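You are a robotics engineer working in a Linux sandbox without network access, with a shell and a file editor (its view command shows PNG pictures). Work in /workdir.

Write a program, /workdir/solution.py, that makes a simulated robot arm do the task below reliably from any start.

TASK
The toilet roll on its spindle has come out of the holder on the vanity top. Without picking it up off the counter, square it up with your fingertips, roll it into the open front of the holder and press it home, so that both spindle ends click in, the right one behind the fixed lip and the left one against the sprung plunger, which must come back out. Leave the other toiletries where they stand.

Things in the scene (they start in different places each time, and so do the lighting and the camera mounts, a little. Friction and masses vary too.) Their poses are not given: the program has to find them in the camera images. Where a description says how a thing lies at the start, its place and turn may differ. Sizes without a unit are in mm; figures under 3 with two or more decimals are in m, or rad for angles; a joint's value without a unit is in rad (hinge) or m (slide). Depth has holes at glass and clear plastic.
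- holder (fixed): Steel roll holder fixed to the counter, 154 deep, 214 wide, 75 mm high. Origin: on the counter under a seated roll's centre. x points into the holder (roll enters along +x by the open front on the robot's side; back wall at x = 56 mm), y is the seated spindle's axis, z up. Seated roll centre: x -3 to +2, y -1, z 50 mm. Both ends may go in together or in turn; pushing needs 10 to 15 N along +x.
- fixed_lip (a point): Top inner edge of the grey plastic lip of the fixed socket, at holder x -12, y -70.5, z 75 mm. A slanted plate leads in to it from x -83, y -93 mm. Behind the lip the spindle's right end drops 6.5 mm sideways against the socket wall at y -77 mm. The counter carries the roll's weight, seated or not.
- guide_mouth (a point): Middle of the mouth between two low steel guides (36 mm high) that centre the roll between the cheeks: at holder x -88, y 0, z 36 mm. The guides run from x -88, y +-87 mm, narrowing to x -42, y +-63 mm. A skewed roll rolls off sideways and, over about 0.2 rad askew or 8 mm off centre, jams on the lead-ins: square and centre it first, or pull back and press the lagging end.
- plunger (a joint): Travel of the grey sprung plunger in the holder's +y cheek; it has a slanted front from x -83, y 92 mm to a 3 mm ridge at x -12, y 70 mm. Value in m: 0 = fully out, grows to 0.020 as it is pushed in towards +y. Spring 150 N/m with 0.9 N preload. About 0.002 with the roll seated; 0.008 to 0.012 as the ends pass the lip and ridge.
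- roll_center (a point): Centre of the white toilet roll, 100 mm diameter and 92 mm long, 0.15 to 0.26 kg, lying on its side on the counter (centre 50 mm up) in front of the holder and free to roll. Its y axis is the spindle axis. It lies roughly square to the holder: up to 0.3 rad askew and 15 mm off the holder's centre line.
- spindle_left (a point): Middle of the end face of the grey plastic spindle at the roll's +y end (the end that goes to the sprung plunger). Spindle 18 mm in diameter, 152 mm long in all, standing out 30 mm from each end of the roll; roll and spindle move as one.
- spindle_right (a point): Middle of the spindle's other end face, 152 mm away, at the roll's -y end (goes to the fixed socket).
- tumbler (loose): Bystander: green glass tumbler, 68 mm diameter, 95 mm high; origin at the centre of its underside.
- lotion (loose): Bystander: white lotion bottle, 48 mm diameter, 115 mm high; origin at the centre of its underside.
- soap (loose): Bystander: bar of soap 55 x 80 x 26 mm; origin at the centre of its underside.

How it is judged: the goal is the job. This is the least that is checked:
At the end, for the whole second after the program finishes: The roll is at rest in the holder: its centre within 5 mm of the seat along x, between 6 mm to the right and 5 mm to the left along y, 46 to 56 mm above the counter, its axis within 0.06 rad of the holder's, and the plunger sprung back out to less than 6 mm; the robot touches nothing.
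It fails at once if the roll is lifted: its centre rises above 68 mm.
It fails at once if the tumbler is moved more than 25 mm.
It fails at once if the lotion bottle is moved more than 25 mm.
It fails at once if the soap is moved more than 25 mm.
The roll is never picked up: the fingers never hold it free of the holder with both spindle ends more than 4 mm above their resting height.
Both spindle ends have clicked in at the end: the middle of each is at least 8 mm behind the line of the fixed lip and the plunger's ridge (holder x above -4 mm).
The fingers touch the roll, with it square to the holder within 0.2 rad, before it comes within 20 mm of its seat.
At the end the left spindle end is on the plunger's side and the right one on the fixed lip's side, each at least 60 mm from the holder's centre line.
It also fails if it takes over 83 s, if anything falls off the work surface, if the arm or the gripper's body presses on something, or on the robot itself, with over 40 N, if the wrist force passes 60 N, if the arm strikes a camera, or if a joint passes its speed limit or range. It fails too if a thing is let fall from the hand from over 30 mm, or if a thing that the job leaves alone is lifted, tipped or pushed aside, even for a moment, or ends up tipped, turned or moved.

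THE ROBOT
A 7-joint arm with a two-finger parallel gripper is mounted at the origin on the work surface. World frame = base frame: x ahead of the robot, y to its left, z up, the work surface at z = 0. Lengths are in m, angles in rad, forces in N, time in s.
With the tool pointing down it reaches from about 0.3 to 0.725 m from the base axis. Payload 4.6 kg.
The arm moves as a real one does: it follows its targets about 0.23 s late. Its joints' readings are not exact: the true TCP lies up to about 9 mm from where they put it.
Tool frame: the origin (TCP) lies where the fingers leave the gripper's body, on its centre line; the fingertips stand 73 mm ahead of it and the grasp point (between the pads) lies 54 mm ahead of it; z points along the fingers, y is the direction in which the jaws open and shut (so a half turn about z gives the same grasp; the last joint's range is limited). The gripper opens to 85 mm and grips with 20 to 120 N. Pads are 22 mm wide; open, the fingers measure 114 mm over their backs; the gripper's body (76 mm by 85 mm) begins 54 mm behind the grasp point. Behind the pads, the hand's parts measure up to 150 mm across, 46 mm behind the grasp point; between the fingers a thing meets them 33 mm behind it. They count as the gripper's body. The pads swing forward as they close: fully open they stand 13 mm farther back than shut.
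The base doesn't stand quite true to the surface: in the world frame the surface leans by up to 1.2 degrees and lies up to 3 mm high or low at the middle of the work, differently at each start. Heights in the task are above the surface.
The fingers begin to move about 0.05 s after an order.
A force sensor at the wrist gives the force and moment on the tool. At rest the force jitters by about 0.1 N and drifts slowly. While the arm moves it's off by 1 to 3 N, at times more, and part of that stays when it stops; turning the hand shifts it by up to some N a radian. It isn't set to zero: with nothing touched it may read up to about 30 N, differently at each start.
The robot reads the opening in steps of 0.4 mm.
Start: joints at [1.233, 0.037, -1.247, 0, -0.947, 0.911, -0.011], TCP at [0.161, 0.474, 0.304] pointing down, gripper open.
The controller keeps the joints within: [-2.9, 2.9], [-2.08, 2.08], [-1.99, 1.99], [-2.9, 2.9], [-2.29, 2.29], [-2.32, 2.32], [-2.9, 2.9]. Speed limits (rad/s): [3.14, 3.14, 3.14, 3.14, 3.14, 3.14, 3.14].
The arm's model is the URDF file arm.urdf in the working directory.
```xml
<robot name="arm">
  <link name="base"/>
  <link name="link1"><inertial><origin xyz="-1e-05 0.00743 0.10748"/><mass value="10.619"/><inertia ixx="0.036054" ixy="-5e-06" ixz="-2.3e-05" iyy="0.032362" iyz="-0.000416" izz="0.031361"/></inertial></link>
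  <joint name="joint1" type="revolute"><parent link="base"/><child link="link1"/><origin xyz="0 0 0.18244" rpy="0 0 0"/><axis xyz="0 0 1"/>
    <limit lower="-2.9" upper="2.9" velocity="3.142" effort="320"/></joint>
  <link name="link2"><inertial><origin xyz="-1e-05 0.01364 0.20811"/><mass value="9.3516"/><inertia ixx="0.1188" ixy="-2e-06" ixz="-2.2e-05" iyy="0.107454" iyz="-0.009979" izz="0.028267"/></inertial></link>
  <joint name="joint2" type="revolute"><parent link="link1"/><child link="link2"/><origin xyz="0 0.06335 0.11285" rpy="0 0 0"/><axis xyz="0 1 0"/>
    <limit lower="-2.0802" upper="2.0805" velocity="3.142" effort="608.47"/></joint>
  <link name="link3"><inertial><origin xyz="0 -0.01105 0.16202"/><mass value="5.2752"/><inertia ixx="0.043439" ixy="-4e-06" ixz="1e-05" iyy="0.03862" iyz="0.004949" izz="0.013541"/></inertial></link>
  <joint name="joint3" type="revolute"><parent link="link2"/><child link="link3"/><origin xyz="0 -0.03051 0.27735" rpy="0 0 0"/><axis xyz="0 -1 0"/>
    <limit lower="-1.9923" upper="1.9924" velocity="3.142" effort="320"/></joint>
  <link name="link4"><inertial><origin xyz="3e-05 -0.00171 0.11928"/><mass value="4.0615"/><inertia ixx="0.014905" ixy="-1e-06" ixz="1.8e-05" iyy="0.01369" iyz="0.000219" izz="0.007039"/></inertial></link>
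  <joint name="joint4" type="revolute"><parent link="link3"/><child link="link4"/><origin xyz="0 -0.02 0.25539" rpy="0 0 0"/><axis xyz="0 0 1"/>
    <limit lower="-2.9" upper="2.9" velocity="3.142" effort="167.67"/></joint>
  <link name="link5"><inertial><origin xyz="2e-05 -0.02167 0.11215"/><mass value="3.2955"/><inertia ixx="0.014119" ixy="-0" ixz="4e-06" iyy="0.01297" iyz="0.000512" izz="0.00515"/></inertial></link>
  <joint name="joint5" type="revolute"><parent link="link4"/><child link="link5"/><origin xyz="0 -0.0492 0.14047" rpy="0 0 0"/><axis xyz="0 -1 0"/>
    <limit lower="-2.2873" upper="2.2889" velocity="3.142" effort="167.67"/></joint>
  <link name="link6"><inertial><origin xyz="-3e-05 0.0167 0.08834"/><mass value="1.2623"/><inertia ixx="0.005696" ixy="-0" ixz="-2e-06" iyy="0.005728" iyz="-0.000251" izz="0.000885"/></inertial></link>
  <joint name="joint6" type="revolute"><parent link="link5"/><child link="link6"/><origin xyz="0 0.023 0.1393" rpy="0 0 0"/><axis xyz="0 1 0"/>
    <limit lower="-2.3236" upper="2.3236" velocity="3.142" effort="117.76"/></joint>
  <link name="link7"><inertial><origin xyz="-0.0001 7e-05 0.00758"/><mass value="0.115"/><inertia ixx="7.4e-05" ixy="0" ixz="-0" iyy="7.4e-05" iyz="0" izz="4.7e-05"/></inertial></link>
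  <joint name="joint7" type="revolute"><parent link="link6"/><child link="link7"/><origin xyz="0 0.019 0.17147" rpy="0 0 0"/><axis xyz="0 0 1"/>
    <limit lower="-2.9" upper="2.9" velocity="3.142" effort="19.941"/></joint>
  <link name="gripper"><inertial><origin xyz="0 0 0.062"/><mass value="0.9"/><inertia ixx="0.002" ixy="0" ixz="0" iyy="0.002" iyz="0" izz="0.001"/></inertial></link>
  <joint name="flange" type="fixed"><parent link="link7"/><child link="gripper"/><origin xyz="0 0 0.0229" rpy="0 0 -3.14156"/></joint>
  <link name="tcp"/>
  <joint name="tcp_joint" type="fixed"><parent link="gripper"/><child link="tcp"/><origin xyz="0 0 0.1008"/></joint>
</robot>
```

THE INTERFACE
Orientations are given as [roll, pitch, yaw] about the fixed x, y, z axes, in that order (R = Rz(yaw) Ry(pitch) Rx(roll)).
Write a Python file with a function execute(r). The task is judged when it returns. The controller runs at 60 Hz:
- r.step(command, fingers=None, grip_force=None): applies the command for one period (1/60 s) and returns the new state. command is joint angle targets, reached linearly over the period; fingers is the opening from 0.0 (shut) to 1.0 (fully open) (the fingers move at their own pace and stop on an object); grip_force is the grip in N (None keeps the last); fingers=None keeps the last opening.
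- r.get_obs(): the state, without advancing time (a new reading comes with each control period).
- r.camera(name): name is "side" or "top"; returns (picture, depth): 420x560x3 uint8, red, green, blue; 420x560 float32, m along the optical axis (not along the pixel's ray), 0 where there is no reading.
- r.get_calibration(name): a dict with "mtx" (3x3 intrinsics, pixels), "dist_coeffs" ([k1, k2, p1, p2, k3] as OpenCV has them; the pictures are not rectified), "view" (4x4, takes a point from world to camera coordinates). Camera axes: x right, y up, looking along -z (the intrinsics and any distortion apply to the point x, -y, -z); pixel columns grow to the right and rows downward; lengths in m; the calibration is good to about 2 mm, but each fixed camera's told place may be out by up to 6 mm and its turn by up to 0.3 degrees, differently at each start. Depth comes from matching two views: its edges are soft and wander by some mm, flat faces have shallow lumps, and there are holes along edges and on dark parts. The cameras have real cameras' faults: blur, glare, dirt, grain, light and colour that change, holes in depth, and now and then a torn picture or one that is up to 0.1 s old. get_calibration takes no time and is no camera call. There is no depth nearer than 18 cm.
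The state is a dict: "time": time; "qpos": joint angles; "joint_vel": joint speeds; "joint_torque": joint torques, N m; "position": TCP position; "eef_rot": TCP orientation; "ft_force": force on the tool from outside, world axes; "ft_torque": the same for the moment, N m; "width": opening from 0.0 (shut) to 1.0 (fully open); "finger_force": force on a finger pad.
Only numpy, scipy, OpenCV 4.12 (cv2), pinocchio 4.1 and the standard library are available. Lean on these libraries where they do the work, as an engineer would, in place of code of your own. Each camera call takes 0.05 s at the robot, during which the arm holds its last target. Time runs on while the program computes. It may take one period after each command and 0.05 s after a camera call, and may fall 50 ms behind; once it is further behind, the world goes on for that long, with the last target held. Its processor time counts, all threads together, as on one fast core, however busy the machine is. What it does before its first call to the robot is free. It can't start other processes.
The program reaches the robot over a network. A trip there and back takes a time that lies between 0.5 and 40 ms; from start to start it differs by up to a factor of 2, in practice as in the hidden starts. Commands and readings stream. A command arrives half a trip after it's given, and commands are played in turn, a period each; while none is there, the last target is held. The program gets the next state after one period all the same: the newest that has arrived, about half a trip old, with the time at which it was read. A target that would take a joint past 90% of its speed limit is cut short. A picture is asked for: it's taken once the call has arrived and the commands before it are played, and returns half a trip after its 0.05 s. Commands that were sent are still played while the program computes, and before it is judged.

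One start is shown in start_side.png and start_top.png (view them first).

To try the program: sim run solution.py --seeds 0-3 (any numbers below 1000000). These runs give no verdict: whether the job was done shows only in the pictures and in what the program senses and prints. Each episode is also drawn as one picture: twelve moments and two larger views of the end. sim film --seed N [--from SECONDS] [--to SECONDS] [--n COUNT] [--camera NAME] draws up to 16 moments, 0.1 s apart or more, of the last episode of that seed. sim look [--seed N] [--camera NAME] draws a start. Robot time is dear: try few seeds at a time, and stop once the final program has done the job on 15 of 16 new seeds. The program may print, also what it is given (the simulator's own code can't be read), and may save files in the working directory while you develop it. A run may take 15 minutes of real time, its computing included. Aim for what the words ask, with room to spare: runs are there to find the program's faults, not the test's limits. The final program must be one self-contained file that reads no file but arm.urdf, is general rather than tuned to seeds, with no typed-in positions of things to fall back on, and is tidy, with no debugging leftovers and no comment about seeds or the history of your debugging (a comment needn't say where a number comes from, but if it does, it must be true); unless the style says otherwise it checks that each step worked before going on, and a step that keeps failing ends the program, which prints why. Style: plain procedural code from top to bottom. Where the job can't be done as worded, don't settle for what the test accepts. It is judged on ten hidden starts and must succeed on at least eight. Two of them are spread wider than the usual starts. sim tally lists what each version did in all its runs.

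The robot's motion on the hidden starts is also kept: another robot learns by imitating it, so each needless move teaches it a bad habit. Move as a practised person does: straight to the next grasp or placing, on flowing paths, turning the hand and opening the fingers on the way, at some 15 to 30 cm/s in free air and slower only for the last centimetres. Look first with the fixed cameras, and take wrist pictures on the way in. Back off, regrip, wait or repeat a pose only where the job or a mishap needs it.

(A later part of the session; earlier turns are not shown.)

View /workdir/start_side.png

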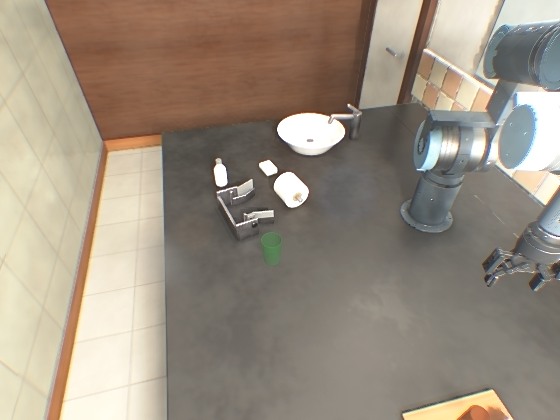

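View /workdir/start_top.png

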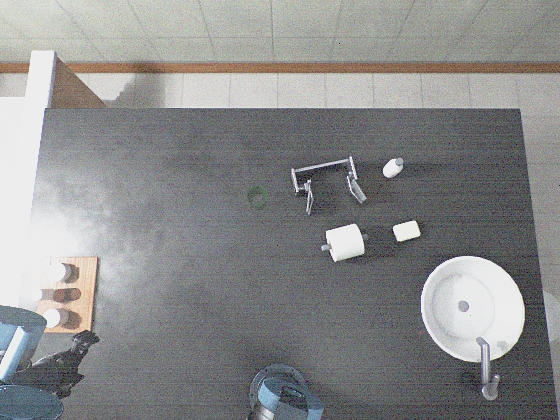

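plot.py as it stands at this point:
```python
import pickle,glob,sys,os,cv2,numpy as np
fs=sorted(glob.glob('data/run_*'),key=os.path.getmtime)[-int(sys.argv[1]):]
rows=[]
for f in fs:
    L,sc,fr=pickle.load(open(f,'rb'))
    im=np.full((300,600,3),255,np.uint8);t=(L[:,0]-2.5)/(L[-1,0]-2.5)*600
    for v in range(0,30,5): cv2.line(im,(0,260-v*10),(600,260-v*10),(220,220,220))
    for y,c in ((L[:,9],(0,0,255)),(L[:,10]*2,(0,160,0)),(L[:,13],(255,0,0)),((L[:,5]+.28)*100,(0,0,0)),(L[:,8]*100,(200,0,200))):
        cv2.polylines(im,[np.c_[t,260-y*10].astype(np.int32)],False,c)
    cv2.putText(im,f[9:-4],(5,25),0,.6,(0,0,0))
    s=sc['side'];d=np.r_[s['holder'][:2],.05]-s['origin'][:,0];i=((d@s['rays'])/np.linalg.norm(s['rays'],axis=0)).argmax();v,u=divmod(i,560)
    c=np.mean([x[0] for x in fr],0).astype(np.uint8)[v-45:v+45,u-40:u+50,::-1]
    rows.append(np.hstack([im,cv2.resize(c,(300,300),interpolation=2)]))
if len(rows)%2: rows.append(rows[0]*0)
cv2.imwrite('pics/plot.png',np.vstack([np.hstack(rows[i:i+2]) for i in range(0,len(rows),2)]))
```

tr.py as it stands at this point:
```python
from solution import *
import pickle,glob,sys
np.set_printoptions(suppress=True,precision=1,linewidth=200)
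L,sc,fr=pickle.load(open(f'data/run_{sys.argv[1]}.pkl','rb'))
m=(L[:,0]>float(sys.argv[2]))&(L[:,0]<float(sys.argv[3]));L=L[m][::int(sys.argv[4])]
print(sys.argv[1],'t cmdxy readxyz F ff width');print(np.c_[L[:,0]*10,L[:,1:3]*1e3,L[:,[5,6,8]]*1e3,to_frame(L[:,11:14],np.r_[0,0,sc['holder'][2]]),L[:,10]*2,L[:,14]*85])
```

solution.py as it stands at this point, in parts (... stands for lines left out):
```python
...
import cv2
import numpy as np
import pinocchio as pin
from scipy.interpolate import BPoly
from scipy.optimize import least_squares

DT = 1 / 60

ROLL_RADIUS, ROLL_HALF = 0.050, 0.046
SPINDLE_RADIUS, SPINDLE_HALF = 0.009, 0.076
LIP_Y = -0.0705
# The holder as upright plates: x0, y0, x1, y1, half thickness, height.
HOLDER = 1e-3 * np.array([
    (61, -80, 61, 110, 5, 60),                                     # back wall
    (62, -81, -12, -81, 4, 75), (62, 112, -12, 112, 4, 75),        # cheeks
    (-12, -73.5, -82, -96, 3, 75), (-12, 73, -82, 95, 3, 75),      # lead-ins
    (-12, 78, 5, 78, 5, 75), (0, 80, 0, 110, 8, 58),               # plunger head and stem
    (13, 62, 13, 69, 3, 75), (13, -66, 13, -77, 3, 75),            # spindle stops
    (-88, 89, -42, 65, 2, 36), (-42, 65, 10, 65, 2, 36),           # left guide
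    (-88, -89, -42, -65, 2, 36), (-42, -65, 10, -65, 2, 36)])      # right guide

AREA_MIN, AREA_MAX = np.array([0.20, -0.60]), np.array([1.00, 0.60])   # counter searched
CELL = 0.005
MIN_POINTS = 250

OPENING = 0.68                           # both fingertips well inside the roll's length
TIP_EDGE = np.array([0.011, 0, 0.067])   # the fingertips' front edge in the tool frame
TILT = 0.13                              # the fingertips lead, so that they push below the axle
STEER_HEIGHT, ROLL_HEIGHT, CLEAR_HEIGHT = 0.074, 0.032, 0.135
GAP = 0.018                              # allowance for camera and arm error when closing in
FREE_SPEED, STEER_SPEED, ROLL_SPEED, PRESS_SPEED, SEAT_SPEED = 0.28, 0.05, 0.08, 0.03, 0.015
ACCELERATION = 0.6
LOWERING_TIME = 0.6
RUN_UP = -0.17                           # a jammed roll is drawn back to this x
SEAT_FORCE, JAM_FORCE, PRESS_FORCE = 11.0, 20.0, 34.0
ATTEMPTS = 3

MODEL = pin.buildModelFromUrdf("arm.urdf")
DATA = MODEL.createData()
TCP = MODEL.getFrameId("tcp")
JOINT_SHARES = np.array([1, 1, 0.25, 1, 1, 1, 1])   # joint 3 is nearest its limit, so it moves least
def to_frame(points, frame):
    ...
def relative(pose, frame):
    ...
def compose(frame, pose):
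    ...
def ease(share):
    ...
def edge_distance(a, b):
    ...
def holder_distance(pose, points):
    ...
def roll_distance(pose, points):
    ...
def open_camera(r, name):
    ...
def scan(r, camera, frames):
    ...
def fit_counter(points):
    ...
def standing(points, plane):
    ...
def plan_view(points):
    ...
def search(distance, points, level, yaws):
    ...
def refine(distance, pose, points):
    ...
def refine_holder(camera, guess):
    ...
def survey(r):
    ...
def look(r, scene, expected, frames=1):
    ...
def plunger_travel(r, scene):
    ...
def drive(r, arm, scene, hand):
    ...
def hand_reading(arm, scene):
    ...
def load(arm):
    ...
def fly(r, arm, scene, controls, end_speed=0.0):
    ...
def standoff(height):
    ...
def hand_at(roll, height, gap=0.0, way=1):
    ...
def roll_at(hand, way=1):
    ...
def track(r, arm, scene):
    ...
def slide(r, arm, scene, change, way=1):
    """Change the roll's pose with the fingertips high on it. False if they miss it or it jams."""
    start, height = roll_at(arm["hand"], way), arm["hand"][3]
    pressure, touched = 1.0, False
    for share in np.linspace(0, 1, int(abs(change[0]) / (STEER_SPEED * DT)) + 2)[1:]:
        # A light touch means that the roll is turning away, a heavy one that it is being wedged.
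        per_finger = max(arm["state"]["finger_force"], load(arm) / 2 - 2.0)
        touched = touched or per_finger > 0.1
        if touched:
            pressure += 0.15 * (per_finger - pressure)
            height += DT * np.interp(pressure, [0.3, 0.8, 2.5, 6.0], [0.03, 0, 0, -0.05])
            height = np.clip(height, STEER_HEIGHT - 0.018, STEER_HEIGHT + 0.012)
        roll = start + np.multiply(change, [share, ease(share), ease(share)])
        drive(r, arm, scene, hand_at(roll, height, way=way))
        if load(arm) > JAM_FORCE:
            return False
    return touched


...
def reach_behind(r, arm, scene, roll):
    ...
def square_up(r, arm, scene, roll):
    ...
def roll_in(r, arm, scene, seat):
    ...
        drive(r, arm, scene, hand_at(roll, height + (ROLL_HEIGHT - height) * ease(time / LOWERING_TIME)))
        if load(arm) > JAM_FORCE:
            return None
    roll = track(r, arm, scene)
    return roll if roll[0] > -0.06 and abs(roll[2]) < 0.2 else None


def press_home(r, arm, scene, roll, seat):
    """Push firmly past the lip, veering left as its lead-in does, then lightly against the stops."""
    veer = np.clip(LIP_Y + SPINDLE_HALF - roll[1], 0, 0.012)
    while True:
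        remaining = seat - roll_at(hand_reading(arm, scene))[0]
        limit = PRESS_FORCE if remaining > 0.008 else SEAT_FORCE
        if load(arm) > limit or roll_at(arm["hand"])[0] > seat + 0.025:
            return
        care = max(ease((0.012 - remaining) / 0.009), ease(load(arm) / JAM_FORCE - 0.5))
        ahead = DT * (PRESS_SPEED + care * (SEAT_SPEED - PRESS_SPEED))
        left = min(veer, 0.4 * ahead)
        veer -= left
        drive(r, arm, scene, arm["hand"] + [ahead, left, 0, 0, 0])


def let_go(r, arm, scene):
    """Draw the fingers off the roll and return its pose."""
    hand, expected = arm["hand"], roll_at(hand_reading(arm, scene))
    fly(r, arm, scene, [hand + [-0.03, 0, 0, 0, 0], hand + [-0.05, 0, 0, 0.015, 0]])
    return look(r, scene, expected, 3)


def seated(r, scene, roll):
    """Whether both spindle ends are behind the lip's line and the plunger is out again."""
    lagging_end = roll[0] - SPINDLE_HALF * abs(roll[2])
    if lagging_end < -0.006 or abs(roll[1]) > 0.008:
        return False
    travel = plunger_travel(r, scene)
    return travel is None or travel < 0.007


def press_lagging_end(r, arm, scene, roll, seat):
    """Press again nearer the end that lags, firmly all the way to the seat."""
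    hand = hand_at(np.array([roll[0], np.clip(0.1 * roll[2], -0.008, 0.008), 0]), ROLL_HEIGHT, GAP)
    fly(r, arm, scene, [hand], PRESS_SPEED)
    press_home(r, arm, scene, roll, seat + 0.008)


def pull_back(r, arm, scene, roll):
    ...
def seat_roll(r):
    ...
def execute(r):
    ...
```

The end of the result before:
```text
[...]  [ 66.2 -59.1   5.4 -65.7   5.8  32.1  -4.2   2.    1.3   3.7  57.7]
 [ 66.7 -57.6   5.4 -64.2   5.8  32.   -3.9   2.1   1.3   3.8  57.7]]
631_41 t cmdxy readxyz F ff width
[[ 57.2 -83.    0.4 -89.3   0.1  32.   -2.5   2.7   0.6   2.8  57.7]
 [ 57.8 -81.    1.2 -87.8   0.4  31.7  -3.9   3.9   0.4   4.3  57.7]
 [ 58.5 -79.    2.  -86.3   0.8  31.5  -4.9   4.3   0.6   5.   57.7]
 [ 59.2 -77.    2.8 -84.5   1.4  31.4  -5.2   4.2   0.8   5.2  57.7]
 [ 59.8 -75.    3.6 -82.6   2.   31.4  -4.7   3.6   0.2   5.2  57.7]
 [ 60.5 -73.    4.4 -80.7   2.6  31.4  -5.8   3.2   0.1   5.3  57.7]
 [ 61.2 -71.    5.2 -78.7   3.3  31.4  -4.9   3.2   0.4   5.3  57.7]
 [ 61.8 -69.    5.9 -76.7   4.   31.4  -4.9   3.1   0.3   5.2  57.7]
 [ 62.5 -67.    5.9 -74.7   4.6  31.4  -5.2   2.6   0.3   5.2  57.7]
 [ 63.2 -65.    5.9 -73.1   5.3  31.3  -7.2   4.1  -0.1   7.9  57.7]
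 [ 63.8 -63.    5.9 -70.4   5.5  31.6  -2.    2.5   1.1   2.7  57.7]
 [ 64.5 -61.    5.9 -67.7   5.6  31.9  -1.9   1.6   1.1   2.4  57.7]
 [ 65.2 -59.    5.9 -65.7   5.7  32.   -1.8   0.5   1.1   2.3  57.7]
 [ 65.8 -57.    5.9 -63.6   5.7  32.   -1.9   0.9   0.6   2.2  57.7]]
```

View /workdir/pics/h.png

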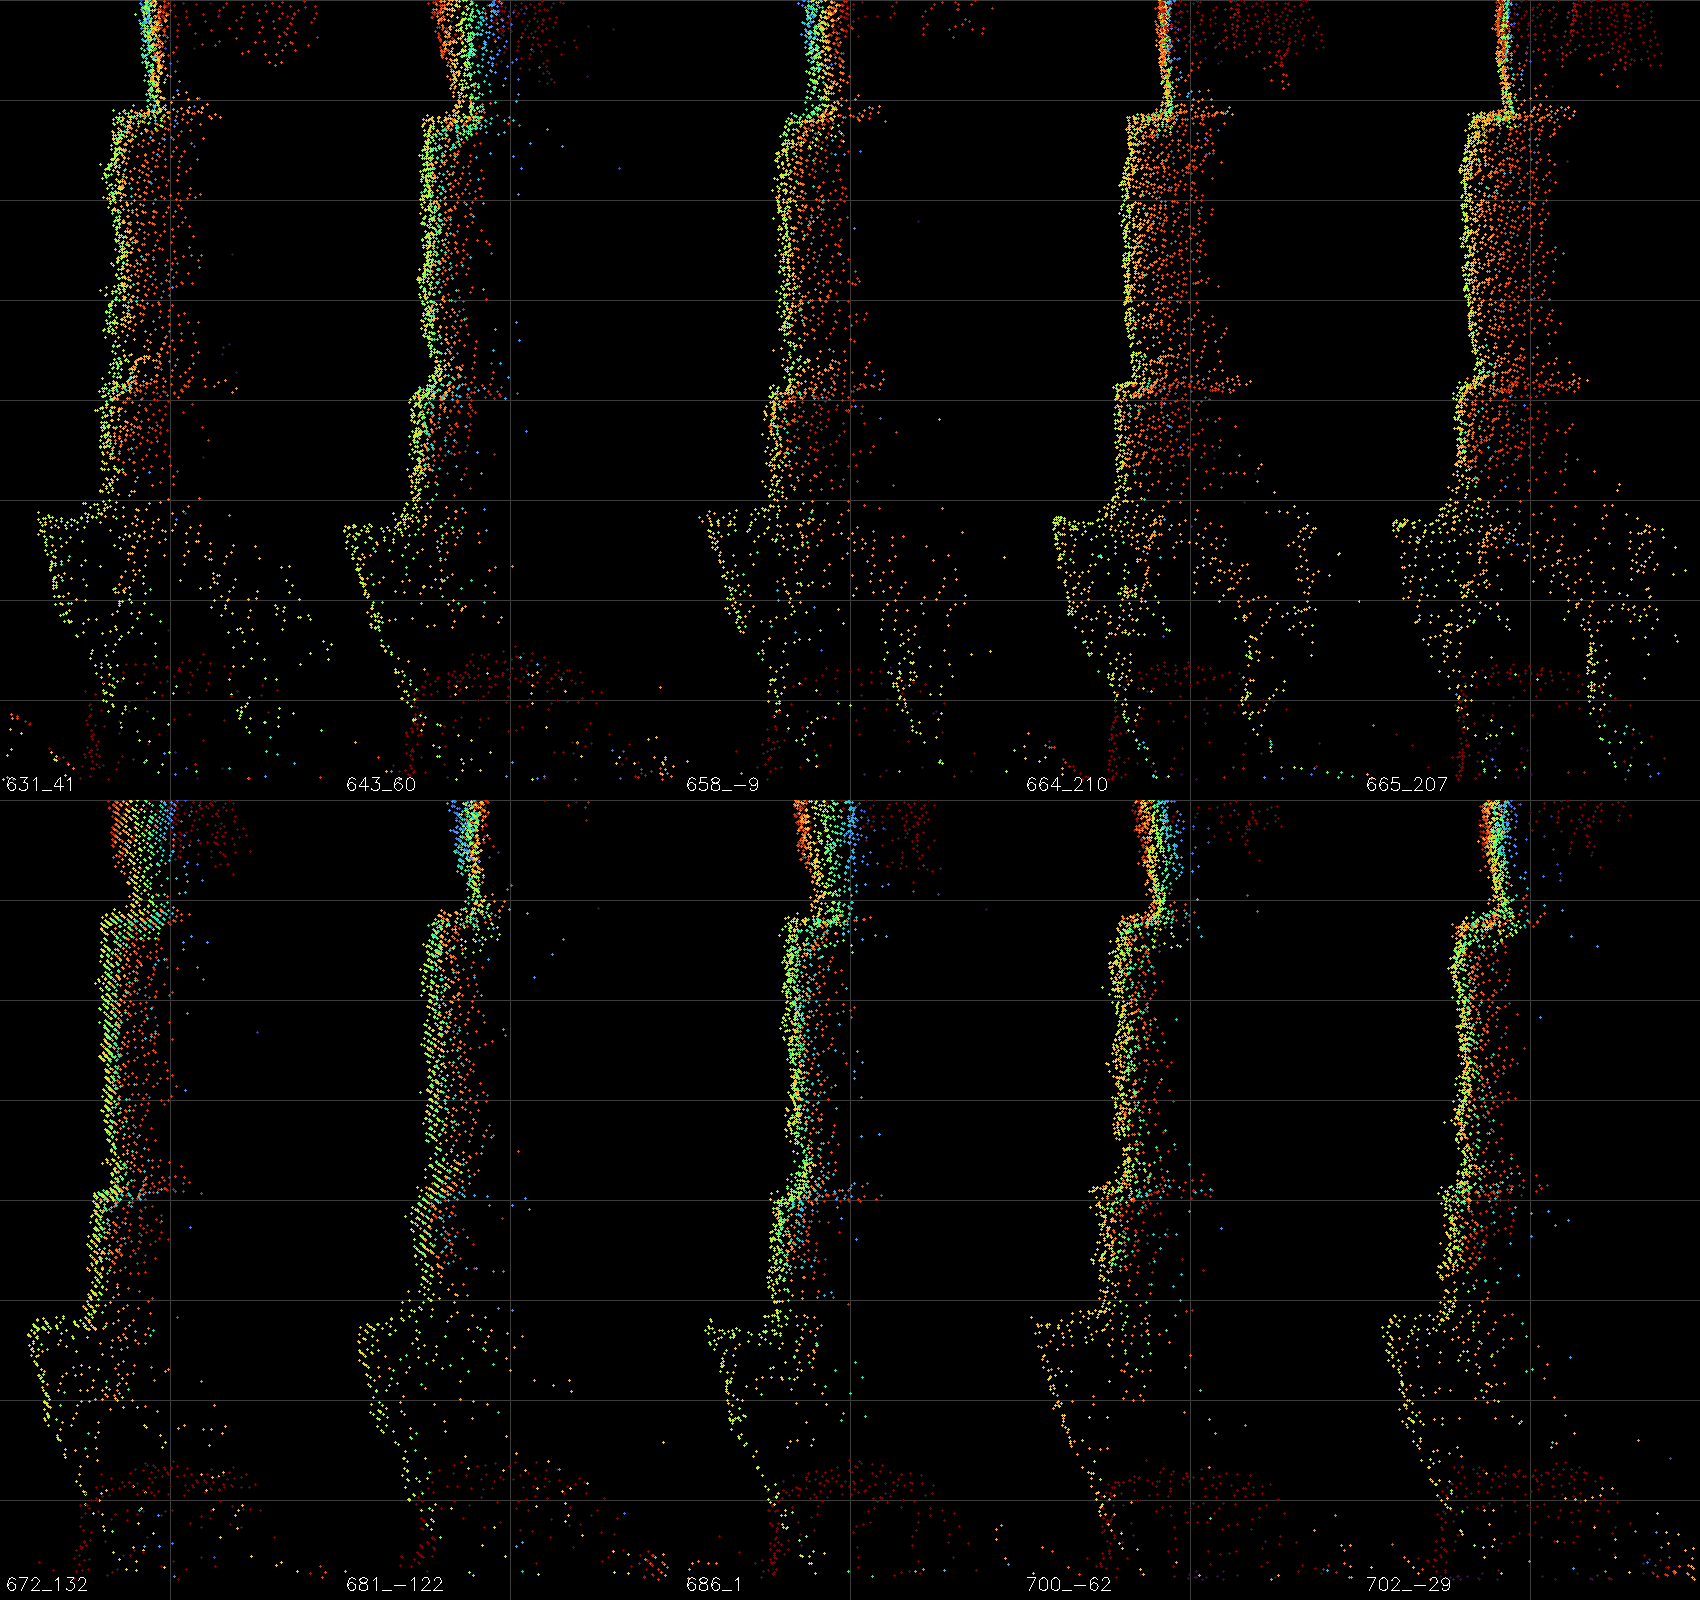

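```bash
cd /workdir; python - <<'E'
s=open('solution.py').read()
def rep(a,b):
    global s
    assert s.count(a)==1,a
    s=s.replace(a,b)
rep("0.074, 0.032, 0.135","0.065, 0.032, 0.135")
rep("[0.3, 0.8, 2.5, 6.0], [0.03, 0, 0, -0.05]","[0.3, 0.9, 2.2, 5.0], [0.03, 0, 0, -0.04]")
rep("STEER_HEIGHT - 0.018, STEER_HEIGHT + 0.012","STEER_HEIGHT - 0.01, STEER_HEIGHT + 0.01")
rep("pressure, touched = 1.0, False","pressure, touched = 0.9, False")
rep("11.0, 20.0, 34.0","11.0, 20.0, 30.0")
i=s.index('def press_home');j=s.index('def let_go')
s=s[:i]+'''def press_home(r, arm, scene, roll, seat, seat_force=SEAT_FORCE):
    """Push the roll in, veering left into the plunger so that the right end clears the lip."""
    start = arm["hand"]
    length = seat - roll_at(start)[0]
    veer = max(LIP_Y + SPINDLE_HALF + LIP_CLEARANCE - roll[1], 0)
    gone, yielded = 0.0, 0.0
    while gone < length + 0.025:
        remaining = seat - roll_at(hand_reading(arm, scene))[0]
        if load(arm) > (PRESS_FORCE if remaining > 0.008 else seat_force):
            return
        care = max(ease((0.012 - remaining) / 0.009), ease(load(arm) / JAM_FORCE - 0.4))
        gone += DT * (PRESS_SPEED + care * (SEAT_SPEED - PRESS_SPEED))
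        # The pads grip the roll sideways, so the hand has to give way when the lip shoves it.
        shove = to_frame((arm["state"]["ft_force"] - arm["tare"])[None], scene["holder"] * [0, 0, 1])[0, 1]
        yielded += DT * np.interp(shove, [3.0, 15.0], [0, 0.02])
        left = veer * min(gone / max(length - 0.014, 0.015), 1) - LIP_CLEARANCE * ease(1 + (gone - length) / 0.014)
        drive(r, arm, scene, start + [gone, left + yielded, 0, 0, 0])


'''+s[j:]
rep("LIP_Y = -0.0705\n","LIP_Y, LIP_CLEARANCE = -0.0705, 0.005\n")
rep("seat + 0.008)","seat, PRESS_FORCE)")
open('solution.py','w').write(s)
E
cat solution.py dbg.txt > dev.py; sim run dev.py --seeds 3,10,2,5,7,0 | grep -v -e picture -e let_go; python plot.py 6
```

View /workdir/pics/plot.png

```text
seed 3: ran (9.99 s, 0.18 s of it while the program computed)
  peaks (forces smoothed over 0.04 s; joint_speed as a share of its limit): {'wrist_N': 31.14, 'joint_speed': 0.26}
  printed:
    0.50 survey (array([673.4, -60.2,  45.3]), array([-207.2,   -2.6, -210.7]))
    4.52 look [-173.8   -2.4  -60.7]
    4.52 square_up [-0.2 -0.  -0. ] hand [-207.7    0.1    0.    65.1] ffmax 4.8 ffend 1.1 load 11.3
    6.28 look [-39.4  -1.1 -52.5]
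    6.28 roll_in [-0.  -0.  -0.1] hand [-84.8   0.1   0.   32. ] ffmax 2.7 ffend 1.5 load 8.8
    7.68 press_home None hand [-43.9   9.9   0.   32. ] ffmax 9.3 ffend 6.5 load 22.5
    8.43 look [  1.7  -0.3 -42.3]
    8.53 plunger_travel 0.001859072796759377
    The roll is seated in the holder.
seed 10: ran (9.58 s, 0.11 s of it while the program computed)
  peaks (forces smoothed over 0.04 s; joint_speed as a share of its limit): {'wrist_N': 16.31, 'joint_speed': 0.21}
  printed:
    0.42 survey (array([ 643.2,   60.1, -212.1]), array([-192.5,  -11.6,  209.3]))
    4.51 look [-127.3    0.2  -13.9]
    4.51 square_up [-0.1  0.  -0. ] hand [-165.3   -0.1    0.    65. ] ffmax 2.1 ffend 1.4 load 5.4
    5.69 look [-41.7   0.1   2.6]
    5.69 roll_in [-0.  0.  0.] hand [-89.1  -0.1   0.   32. ] ffmax 1.4 ffend 0.0 load 4.5
    7.28 press_home None hand [-45.9   5.7   0.   32. ] ffmax 6.0 ffend 4.1 load 12.2
    8.02 look [  2.1  -1.2 -22.7]
    8.12 plunger_travel 0.002606332522270119
    The roll is seated in the holder.
seed 2: ran (9.68 s, 0.19 s of it while the program computed)
  peaks (forces smoothed over 0.04 s; joint_speed as a share of its limit): {'wrist_N': 16.51, 'joint_speed': 0.2}
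  printed:
    0.52 survey (array([ 700.5,  -61.9, -252.8]), array([-191.3,    4.8, -255. ]))
    4.57 look [-138.6   -0.9  -15.1]
    4.57 square_up [-0.1 -0.   0. ] hand [-180.6    0.1    0.    65. ] ffmax 1.7 ffend 1.0 load 4.6
    5.91 look [-42.4  -3.4 -15. ]
    5.91 roll_in [-0. -0. -0.] hand [-92.7   0.1   0.   32. ] ffmax 1.2 ffend 0.0 load 3.8
    7.38 press_home None hand [-51.4   9.7   0.   32. ] ffmax 4.6 ffend 2.4 load 11.2
    8.12 look [ 0.7 -1.5 61.3]
    8.22 plunger_travel 0.0017180217420939975
    The roll is seated in the holder.
seed 5: ran (9.29 s, 0.18 s of it while the program computed)
  peaks (forces smoothed over 0.04 s; joint_speed as a share of its limit): {'wrist_N': 16.41, 'joint_speed': 0.23}
  printed:
    0.50 survey (array([ 672.2,  132.7, -129.5]), array([-208.4,   -3.3, -278.9]))
    3.88 look [-166.6   -2.7  -49.7]
    3.88 square_up [-0.2 -0.  -0. ] hand [-204.8    0.1    0.    65. ] ffmax 1.7 ffend 1.1 load 4.0
    5.57 look [-43.8  -2.8  -3.2]
    5.57 roll_in [-0. -0. -0.] hand [-88.9   0.1   0.   32. ] ffmax 1.3 ffend 0.1 load 4.0
    6.98 press_home None hand [-48.3   8.6   0.   32. ] ffmax 4.9 ffend 1.5 load 11.8
    7.72 look [  1.1  -1.4 -15. ]
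    7.83 plunger_travel 0.002167020868262967
    The roll is seated in the holder.
seed 7: ran (9.68 s, 0.16 s of it while the program computed)
  peaks (forces smoothed over 0.04 s; joint_speed as a share of its limit): {'wrist_N': 15.91, 'joint_speed': 0.23}
  printed:
    0.47 survey (array([ 702.9,  -29.7, -157.7]), array([-199.3,   11.1,  195.3]))
    4.31 look [-162.5    4.7   25.1]
    4.31 square_up [-0.2  0.  -0. ] hand [-199.9   -0.1    0.    67.5] ffmax 1.1 ffend 0.9 load 3.4
    5.95 look [-42.2   1.9  16.7]
    5.95 roll_in [-0.  0.  0.] hand [-88.8  -0.1   0.   32. ] ffmax 1.1 ffend 0.0 load 3.9
    7.38 press_home None hand [-47.9   3.7   0.   32. ] ffmax 4.0 ffend 1.7 load 11.6
    8.12 look [ 2.2 -1.3 -2. ]
    8.22 plunger_travel 0.0017641722332208051
    The roll is seated in the holder.
seed 0: ran (9.32 s, 0.15 s of it while the program computed)
  peaks (forces smoothed over 0.04 s; joint_speed as a share of its limit): {'wrist_N': 18.71, 'joint_speed': 0.2}
  printed:
    0.47 survey (array([ 717. ,  -11.2, -299.6]), array([-182.4,   10.6,  135.4]))
    4.14 look [-152.8    3.1   23.4]
    4.14 square_up [-0.1  0.  -0. ] hand [-184.9   -0.1    0.    71.6] ffmax 0.8 ffend 0.7 load 2.9
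    5.64 look [-40.6  -1.4  -0.1]
    5.64 roll_in [-0. -0. -0.] hand [-85.7  -0.1   0.   32. ] ffmax 1.2 ffend 0.0 load 3.5
    7.01 press_home None hand [-45.8   7.2   0.   32. ] ffmax 4.6 ffend 1.7 load 11.4
    7.75 look [ 1.2 -1.9 15.9]
    7.86 plunger_travel 0.0014714111493417462
    The roll is seated in the holder.
6 run
```

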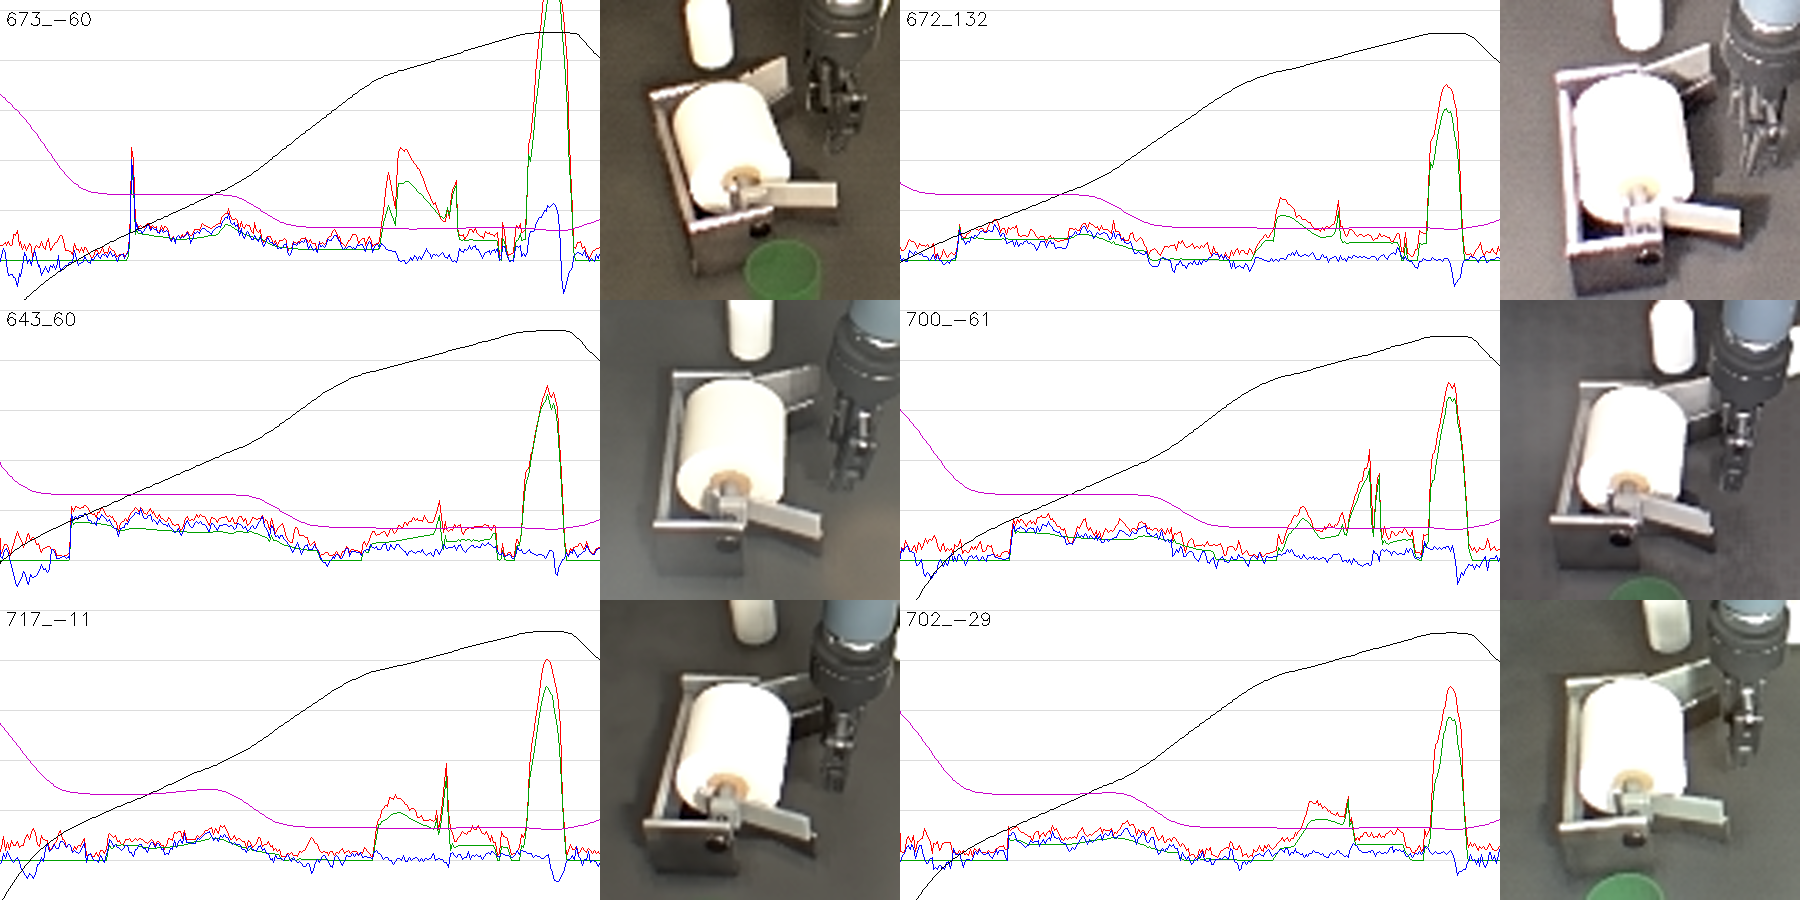

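```bash
cd /workdir; python - <<'E'
s=open('solution.py').read()
def rep(a,b):
    global s
    assert s.count(a)==1,a
    s=s.replace(a,b)
rep("TILT = 0.13","TILT = 0.20");rep("0.065, 0.032","0.065, 0.030")
rep("remaining > 0.008","remaining > 0.012");rep("(0.012 - remaining)","(0.016 - remaining)")
rep("lagging_end < -0.006","lagging_end < -0.008");rep("travel < 0.007","travel < 0.006")
open('solution.py','w').write(s)
E
cat solution.py dbg.txt > dev.py
cat dev.py - > devA.py <<'E'
_ri=roll_in;_n=[0]
def roll_in(*a):
    o=_ri(*a);_n[0]+=1
    return None if _n[0]==1 else o
E
cat dev.py - > devB.py <<'E'
_ph=press_home;_n=[0]
def press_home(r,arm,scene,roll,seat,*a):
    _n[0]+=1
    if _n[0]==1:
        for i in range(50): drive(r,arm,scene,arm['hand']+[.0005,0,0,0,0])
    else: _ph(r,arm,scene,roll,seat,*a)
E
sim run devA.py --seeds 3,11 | grep -v -e let_go; sim run devB.py --seeds 12,13 | grep -v -e picture -e let_go; python plot.py 4
```

View /workdir/pics/plot.png

```text
seed 3: ran (22.55 s, 0.08 s of it while the program computed)
  peaks (forces smoothed over 0.04 s; joint_speed as a share of its limit): {'wrist_N': 54.95, 'joint_speed': 0.3}
  printed:
    0.40 survey (array([673.6, -60.2,  46.4]), array([-207.2,   -2.5, -205.3]))
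    4.40 look [-170.5   -1.1  -45.8]
    4.40 square_up [-0.2 -0.  -0. ] hand [-208.1    0.1    0.    65. ] ffmax 6.4 ffend 1.5 load 14.9
    6.12 look [-44.3   0.9 -19.7]
    6.12 roll_in [-0.  0. -0.] hand [-87.6   0.1   0.   30. ] ffmax 3.2 ffend 0.5 load 8.2
    6.86 look [-35.3   1.7 -38.8]
    12.53 look [-156.7    0.1   40.9]
    12.53 pull_back [-0.2  0.   0. ] hand [-98.8  -0.7   0.  135. ] ffmax 7.8 ffend 0.0 load 17.7
    14.37 square_up None hand [-193.3   -1.4   31.5   65. ] ffmax 9.2 ffend 2.7 load 20.5
    15.11 look [-164.5   -0.2    2.2]
    17.38 look [-139.    -0.6   -7.6]
    17.38 square_up [-0.1 -0.  -0. ] hand [-177.6   -0.     0.    65. ] ffmax 3.2 ffend 1.6 load 7.7
    18.72 look [-43.9   1.3 -11.2]
    18.72 roll_in [-0.  0. -0.] hand [-88.2  -0.    0.   30. ] ffmax 1.7 ffend 0.5 load 4.5
    20.25 press_home None hand [-47.8   4.6   0.   30. ] ffmax 4.8 ffend 3.0 load 11.5
    20.99 look [  2.1  -1.2 -16.4]
    21.09 plunger_travel 0.0014842529145994501
    The roll is seated in the holder.
seed 11: ran (19.53 s, 0.1 s of it while the program computed)
  peaks (forces smoothed over 0.04 s; joint_speed as a share of its limit): {'wrist_N': 17.09, 'joint_speed': 0.28}
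  printed:
    0.42 survey (array([ 669.7,   -3. , -281.7]), array([-205.7,   12.1, -215.8]))
    4.58 look [-138.4    1.5   12.6]
    4.58 square_up [-0.1  0.   0. ] hand [-175.7    0.1    0.    65. ] ffmax 1.6 ffend 1.4 load 4.6
    5.90 look [-40.8  -1.6   6.6]
    5.90 roll_in [-0. -0.  0.] hand [-87.4   0.1   0.   30. ] ffmax 1.6 ffend 0.0 load 4.7
    6.64 look [-44.9   0.4  -9.6]
    12.07 look [-159.8    0.8   -6.4]
    12.07 pull_back [-0.2  0.  -0. ] hand [-100.3   -0.2    0.   135. ] ffmax 1.4 ffend 0.0 load 4.1
    14.44 look [-135.     0.7   -3.2]
    14.44 square_up [-0.1  0.  -0. ] hand [-172.6    0.     0.    65. ] ffmax 2.1 ffend 1.6 load 4.8
    15.73 look [-39.6  -1.2 -22.4]
    15.73 roll_in [-0. -0. -0.] hand [-87.3   0.    0.   30. ] ffmax 1.7 ffend 0.0 load 5.1
    17.22 press_home None hand [-47.7   7.    0.   30. ] ffmax 5.1 ffend 3.1 load 12.0
    17.96 look [ -0.4  -1.2 -23.9]
    18.07 plunger_travel 0.0019245328479901846
    The roll is seated in the holder.
seed 3 drawn, picture: /workdir/pics/film_33_3.png
seed 11 drawn, picture: /workdir/pics/film_33_11.png
2 run
seed 12: ran (11.18 s, 0.13 s of it while the program computed)
  peaks (forces smoothed over 0.04 s; joint_speed as a share of its limit): {'wrist_N': 34.29, 'joint_speed': 0.25}
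  printed:
    0.45 survey (array([ 699.8,  160.4, -192. ]), array([-198.9,   -8.5, -231.3]))
    3.77 look [-162.4   -2.5  -45.9]
    3.77 square_up [-0.2 -0.  -0. ] hand [-199.1    0.1    0.    61.6] ffmax 3.2 ffend 2.9 load 8.3
    5.39 look [-40.8  -1.8 -31.1]
    5.39 roll_in [-0. -0. -0.] hand [-86.    0.1   0.   30. ] ffmax 2.4 ffend 0.0 load 6.7
    6.97 look [-11.5   5.2   2.3]
    8.87 press_home None hand [-41.9   3.7   0.   30. ] ffmax 14.7 ffend 13.1 load 30.7
    9.62 look [ 0.8 -1.2 16.4]
    9.72 plunger_travel 0.0023183757536712896
    The roll is seated in the holder.
seed 13: ran (11.62 s, 0.18 s of it while the program computed)
  peaks (forces smoothed over 0.04 s; joint_speed as a share of its limit): {'wrist_N': 33.91, 'joint_speed': 0.25}
  printed:
    0.51 survey (array([ 698.9,  127.2, -155.6]), array([-207.1,   10.3, -290.1]))
    4.54 look [-134.8   -1.   -19.7]
    4.54 square_up [-0.1 -0.  -0. ] hand [-171.4    0.1    0.    65. ] ffmax 2.1 ffend 1.1 load 5.6
    5.83 look [-39.   -1.4 -48.4]
    5.83 roll_in [-0. -0. -0.] hand [-86.3   0.1   0.   30. ] ffmax 1.3 ffend 0.0 load 4.2
    7.41 look [-11.7   5.5  -3.6]
    9.31 press_home None hand [-42.3   1.8   0.   30. ] ffmax 14.7 ffend 13.3 load 30.7
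    10.06 look [ 1.  -0.5  8.2]
    10.16 plunger_travel 0.0026666322585556235
    The roll is seated in the holder.
2 run
```

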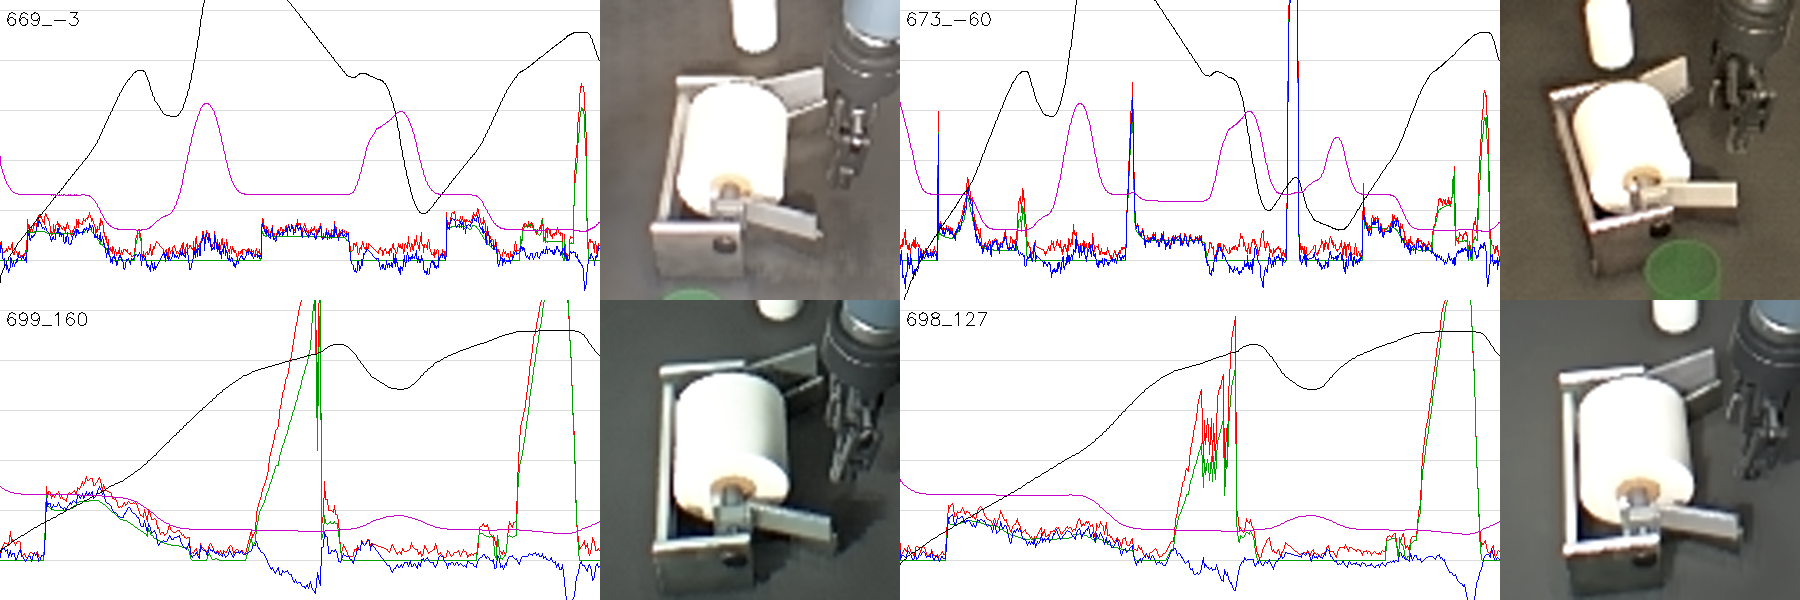

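```bash
cd /workdir; sed -i 's/,L\[:,14\]\*85\]/,100*np.hypot(L[:,11],L[:,12])\/L[:,13]]/' tr.py; python tr.py 673_-60 14.2 14.8 1; python tr.py 673_-60 3.45 5.2 2;python tr.py 673_-60 16.4 16.7 1
```

```text
673_-60 t cmdxy readxyz F ff width
[[  142.2  -200.7    -1.8  -211.4    -1.8    65.6     0.6    -0.1     0.1     0.    548.9]
 [  142.3  -199.9    -1.8  -210.6    -1.8    65.5     0.8    -0.5    -0.2     0.   -486.8]
 [  142.5  -199.1    -1.7  -209.8    -1.9    65.5     0.4    -0.     -0.2     0.   -191. ]
 [  142.7  -198.2    -1.7  -209.     -1.9    65.4     0.2     0.2    -0.1     0.   -208.8]
 [  142.8  -197.4    -1.7  -208.1    -1.9    65.4     1.      0.     -0.      0.  -3086.6]
 [  143.   -196.6    -1.6  -207.3    -1.9    65.3     1.      0.1     0.      0.   4804.5]
 [  143.2  -195.7    -1.6  -206.5    -1.9    65.3    -0.4    -0.7     1.7     1.7    47.4]
 [  143.3  -194.9    -1.5  -205.7    -1.9    65.3    -4.     -1.5     8.4     8.6    51.1]
 [  143.5  -194.1    -1.5  -205.     -1.9    65.3    -6.8    -2.3    13.5    14.2    52.9]
 [  143.7  -193.3    -1.4  -204.2    -2.     65.4    -9.3    -2.2    18.1    18.4    52.8]
 [  143.8  -193.5    -1.4  -203.5    -2.1    65.5   -11.7    -1.9    22.     22.2    53.7]
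 [  144.   -193.8    -1.4  -202.8    -2.1    65.6   -13.8    -2.3    25.5    26.     55. ]
 [  144.2  -194.3    -1.4  -202.1    -2.2    65.8   -16.6    -1.     31.2    31.4    53.2]
 [  144.3  -195.     -1.4  -201.3    -2.2    65.9   -19.5     0.8    37.2    37.6    52.4]
 [  144.5  -195.8    -1.4  -200.7    -2.2    66.1   -22.6     1.1    41.4    42.2    54.6]
 [  144.7  -196.8    -1.4  -200.1    -2.2    66.2   -24.2     1.     45.5    45.6    53.2]
 [  144.8  -197.9    -1.4  -199.5    -2.2    66.4   -25.4     0.9    47.6    48.3    53.4]
 [  145.   -199.3    -1.4  -198.9    -2.2    66.6   -26.4     1.1    49.8    49.9    53. ]
 [  145.2  -200.7    -1.4  -198.5    -2.2    66.7   -26.8     1.1    50.9    50.6    52.7]
 [  145.3  -202.4    -1.4  -198.1    -2.2    66.8   -26.5     1.3    50.6    50.3    52.3]
 [  145.5  -204.2    -1.4  -197.9    -2.2    67.    -25.6     1.1    49.3    48.9    52. ]
 [  145.7  -206.1    -1.4  -197.8    -2.2    67.    -24.2     0.5    48.     47.1    50.5]
 [  145.8  -208.2    -1.4  -197.8    -2.2    67.1   -22.8     0.9    43.3    43.1    52.7]
 [  146.   -210.5    -1.4  -197.8    -2.2    67.1   -19.8     0.6    38.2    37.7    51.8]
 [  146.2  -212.9    -1.4  -197.9    -2.2    67.2   -16.8     0.2    34.3    33.5    49.2]
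 [  146.3  -215.5    -1.4  -198.1    -2.1    67.3   -13.8     0.4    28.7    27.9    48.1]
 [  146.5  -218.2    -1.4  -198.4    -2.1    67.3    -9.9     0.3    22.     21.3    45.2]
 [  146.7  -221.     -1.4  -199.     -2.2    67.3    -5.9     0.7    14.5    14.1    41.1]
 [  146.8  -223.6    -1.4  -199.8    -2.2    67.2     0.      0.3     3.5     3.1     9. ]
 [  147.   -226.1    -1.4  -200.9    -2.2    67.2     0.6     0.      1.5     1.5    39.1]
 [  147.2  -228.4    -1.4  -202.2    -2.2    67.1     0.7     0.      0.2     0.    373.5]
 [  147.3  -230.4    -1.4  -203.7    -2.2    67.1     1.      0.4     0.5     0.    231.4]
 [  147.5  -232.4    -1.4  -205.5    -2.1    67.2     1.3     1.     -0.      0.  -4451.3]
 [  147.7  -234.1    -1.4  -207.3    -2.1    67.5     0.7     0.     -0.3     0.   -281.2]
 [  147.8  -235.7    -1.4  -209.3    -2.     67.7     1.1    -0.7    -0.4     0.   -301.1]]
673_-60 t cmdxy readxyz F ff width
[[   34.7  -251.1     7.2  -262.      9.3    65.8    -0.1     0.3     0.3     0.    125.6]
 [   35.   -249.4     7.1  -260.3     8.9    65.6    -0.      0.      0.5     0.      7. ]
 [   35.3  -247.8     6.9  -258.6     8.5    65.5     0.      0.6     0.4     0.    162.2]
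 [   35.7  -246.2     6.7  -256.9     8.2    65.4    -0.5     0.6     0.9     0.     91.4]
 [   36.   -244.6     6.5  -255.3     7.9    65.3    -0.3     0.5     0.6     0.     99.9]
 [   36.3  -243.      6.2  -253.6     7.6    65.3     0.5     0.     -0.      0.  -2189.7]
 [   36.7  -241.4     5.9  -252.1     7.5    65.2    -7.9     1.2    12.6    12.8    63.3]
 [   37.   -239.8     5.6  -250.6     7.2    65.2    -1.4     0.5     3.1     2.9    47. ]
 [   37.3  -238.3     5.3  -248.9     7.     65.2    -1.3     0.3     3.6     2.7    37.3]
 [   37.7  -236.7     4.9  -247.1     6.7    65.2    -0.7     0.7     3.5     2.5    28.8]
 [   38.   -235.1     4.6  -245.5     6.5    65.2    -0.8     1.      2.7     2.5    46.8]
 [   38.3  -233.5     4.2  -243.9     6.2    65.1    -0.8     0.9     2.7     2.4    44.9]
 [   38.7  -231.9     3.8  -242.3     6.     65.1    -1.5     0.8     2.5     2.3    71. ]
 [   39.   -230.3     3.4  -240.7     5.7    65.1    -0.9     0.4     2.9     2.3    34.1]
 [   39.3  -228.6     3.1  -239.1     5.4    65.1    -0.7     0.9     3.2     2.2    35.3]
 [   39.7  -227.      2.7  -237.5     5.1    65.1    -1.1     0.4     3.1     2.2    39.2]
 [   40.   -225.4     2.3  -235.9     4.7    65.1    -0.8    -0.2     3.      2.2    26.7]
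 [   40.3  -223.8     2.   -234.3     4.4    65.     -0.7    -0.2     2.6     2.1    29. ]
 [   40.7  -222.1     1.7  -232.7     4.1    65.     -0.8    -0.2     2.7     2.2    32.3]
 [   41.   -220.5     1.3  -231.1     3.7    65.     -1.2     0.2     2.9     2.2    42.6]
 [   41.3  -218.8     1.1  -229.4     3.4    65.     -0.7     0.1     2.3     2.3    32.3]
 [   41.7  -217.2     0.8  -227.8     3.1    65.     -0.8     0.5     2.5     2.4    38. ]
 [   42.   -215.5     0.6  -226.2     2.7    65.      0.      0.3     2.7     2.5    12.2]
 [   42.3  -213.9     0.4  -224.6     2.4    65.     -0.7     0.5     2.8     2.6    29.2]
 [   42.7  -212.2     0.3  -222.9     2.1    65.     -0.5     0.4     2.9     2.8    21.6]
 [   43.   -210.5     0.2  -221.3     1.8    65.     -1.1     0.2     3.6     3.     32.2]
 [   43.3  -208.9     0.1  -219.7     1.5    65.1    -2.2    -0.6     2.8     3.2    81.5]
 [   44.2  -206.7     0.1  -215.5     1.     65.1    -1.9     0.6     4.1     3.8    49.6]
 [   44.5  -204.3     0.1  -214.      0.8    65.1    -2.5     0.3     4.9     4.     51.2]
 [   44.8  -201.9     0.1  -212.6     0.6    65.1    -2.3     0.7     4.9     4.2    48.7]
 [   45.2  -199.7     0.1  -211.2     0.5    65.     -3.1     1.      5.2     5.     62.8]
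 [   45.5  -197.4     0.1  -209.8     0.3    64.8    -3.6     1.3     7.1     6.3    54.8]
 [   45.8  -195.2     0.1  -208.2     0.     64.4    -3.5     0.7     7.2     6.2    50. ]
 [   46.2  -192.8     0.1  -206.3    -0.2    63.8    -3.3     0.5     6.1     5.7    54.4]
 [   46.5  -190.3     0.1  -204.4    -0.3    62.9    -2.9     0.7     6.1     5.2    49.7]
 [   46.8  -187.7     0.1  -202.3    -0.4    61.7    -2.5     0.3     5.4     4.6    45.9]
 [   47.2  -184.9     0.1  -200.2    -0.5    60.3    -2.4     0.9     4.5     4.1    57.8]
 [   47.5  -181.9     0.1  -198.     -0.4    58.5    -2.      0.4     4.2     3.6    47.8]
 [   47.8  -178.8     0.1  -195.7    -0.4    56.4    -2.2    -0.3     3.7     3.2    58.8]
 [   48.2  -175.6     0.1  -193.3    -0.3    54.2    -2.2     1.      3.1     2.8    78.9]
 [   48.5  -172.4     0.1  -190.7    -0.1    51.8    -2.      1.2     1.8     2.4   131.1]
 [   48.8  -169.4     0.1  -188.1     0.     49.3    -1.6     1.2     2.4     2.1    84.7]
 [   49.2  -166.4     0.1  -185.3     0.2    46.8    -1.4     0.7     1.4     1.7   107.5]
 [   49.5  -163.5     0.1  -182.4     0.3    44.3    -2.5     0.7     1.8     1.7   145. ]
 [   49.8  -160.7     0.1  -179.5     0.3    42.     -1.6     0.7     1.3     1.5   133.3]
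 [   50.2  -158.      0.1  -176.6     0.3    39.8    -0.5     0.4     1.2     1.4    53.4]
 [   50.5  -155.3     0.1  -173.8     0.3    37.8    -0.7    -0.1     1.      1.3    75.6]
 [   50.8  -152.7     0.1  -170.9     0.2    36.1    -0.4    -0.5     1.5     1.2    41.3]
 [   51.2  -150.      0.1  -168.1     0.2    34.7    -0.3    -0.3     1.3     1.1    28.4]
 [   51.5  -147.3     0.1  -165.3     0.2    33.7    -0.7     0.3     1.2     1.1    63.1]
 [   51.8  -144.7     0.1  -162.5     0.2    32.8    -1.2    -0.      1.1     1.1   107.3]]
673_-60 t cmdxy readxyz F ff width
[[ 164.1 -222.7   -0.3 -234.7   -0.2   70.3   -1.6    0.1   -0.2    0.  -847.6]
 [ 164.2 -221.9   -0.3 -233.9   -0.2   69.5   -1.6    0.1   -0.3    0.  -457.5]
 [ 164.4 -221.    -0.3 -232.9   -0.2   68.8   -0.7    0.6   -0.2    0.  -432.3]
 [ 164.6 -220.2   -0.3 -231.9   -0.3   68.3   -0.5    0.1    0.     0.  5109.9]
 [ 164.8 -219.4   -0.3 -230.9   -0.3   67.8   -0.3    0.2   -0.2    0.  -166.5]
 [ 164.9 -218.5   -0.3 -229.9   -0.3   67.5   -0.3    0.2   -0.4    0.   -80.5]
 [ 165.1 -217.7   -0.3 -229.    -0.3   67.1   -0.8    0.1    0.1    0.  1450.6]
 [ 165.2 -216.9   -0.3 -228.2   -0.3   66.8   -0.5   -0.1   -0.2    0.  -227.9]
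 [ 165.4 -216.    -0.3 -227.3   -0.3   66.6   -0.4    0.2    0.2    0.   228.9]
 [ 165.6 -215.2   -0.3 -226.4   -0.3   66.4   -0.2    0.3   -0.1    0.  -413.1]
 [ 165.8 -214.4   -0.3 -225.5   -0.3   66.2   -0.1    0.3    0.2    0.   161.4]
 [ 165.9 -213.5   -0.3 -224.7   -0.3   66.1   -0.4    0.8    0.2    0.   554.3]
 [ 166.1 -212.7   -0.3 -223.8   -0.3   65.9   -0.4    0.6    0.5    0.   146.3]
 [ 166.2 -211.9   -0.3 -222.9   -0.3   65.8   -0.1    0.6    0.5    0.   136. ]
 [ 166.4 -211.1   -0.3 -222.    -0.3   65.7   -1.3    0.5    1.4    1.5   99. ]
 [ 166.6 -210.3   -0.3 -221.2   -0.3   65.7   -3.8    1.4    6.5    6.4   61.7]
 [ 166.8 -209.4   -0.3 -220.4   -0.3   65.6   -3.3    0.4    5.2    5.2   63.8]
 [ 166.9 -208.6   -0.3 -219.6   -0.3   65.5   -2.2    0.     3.8    3.6   57.8]]
```

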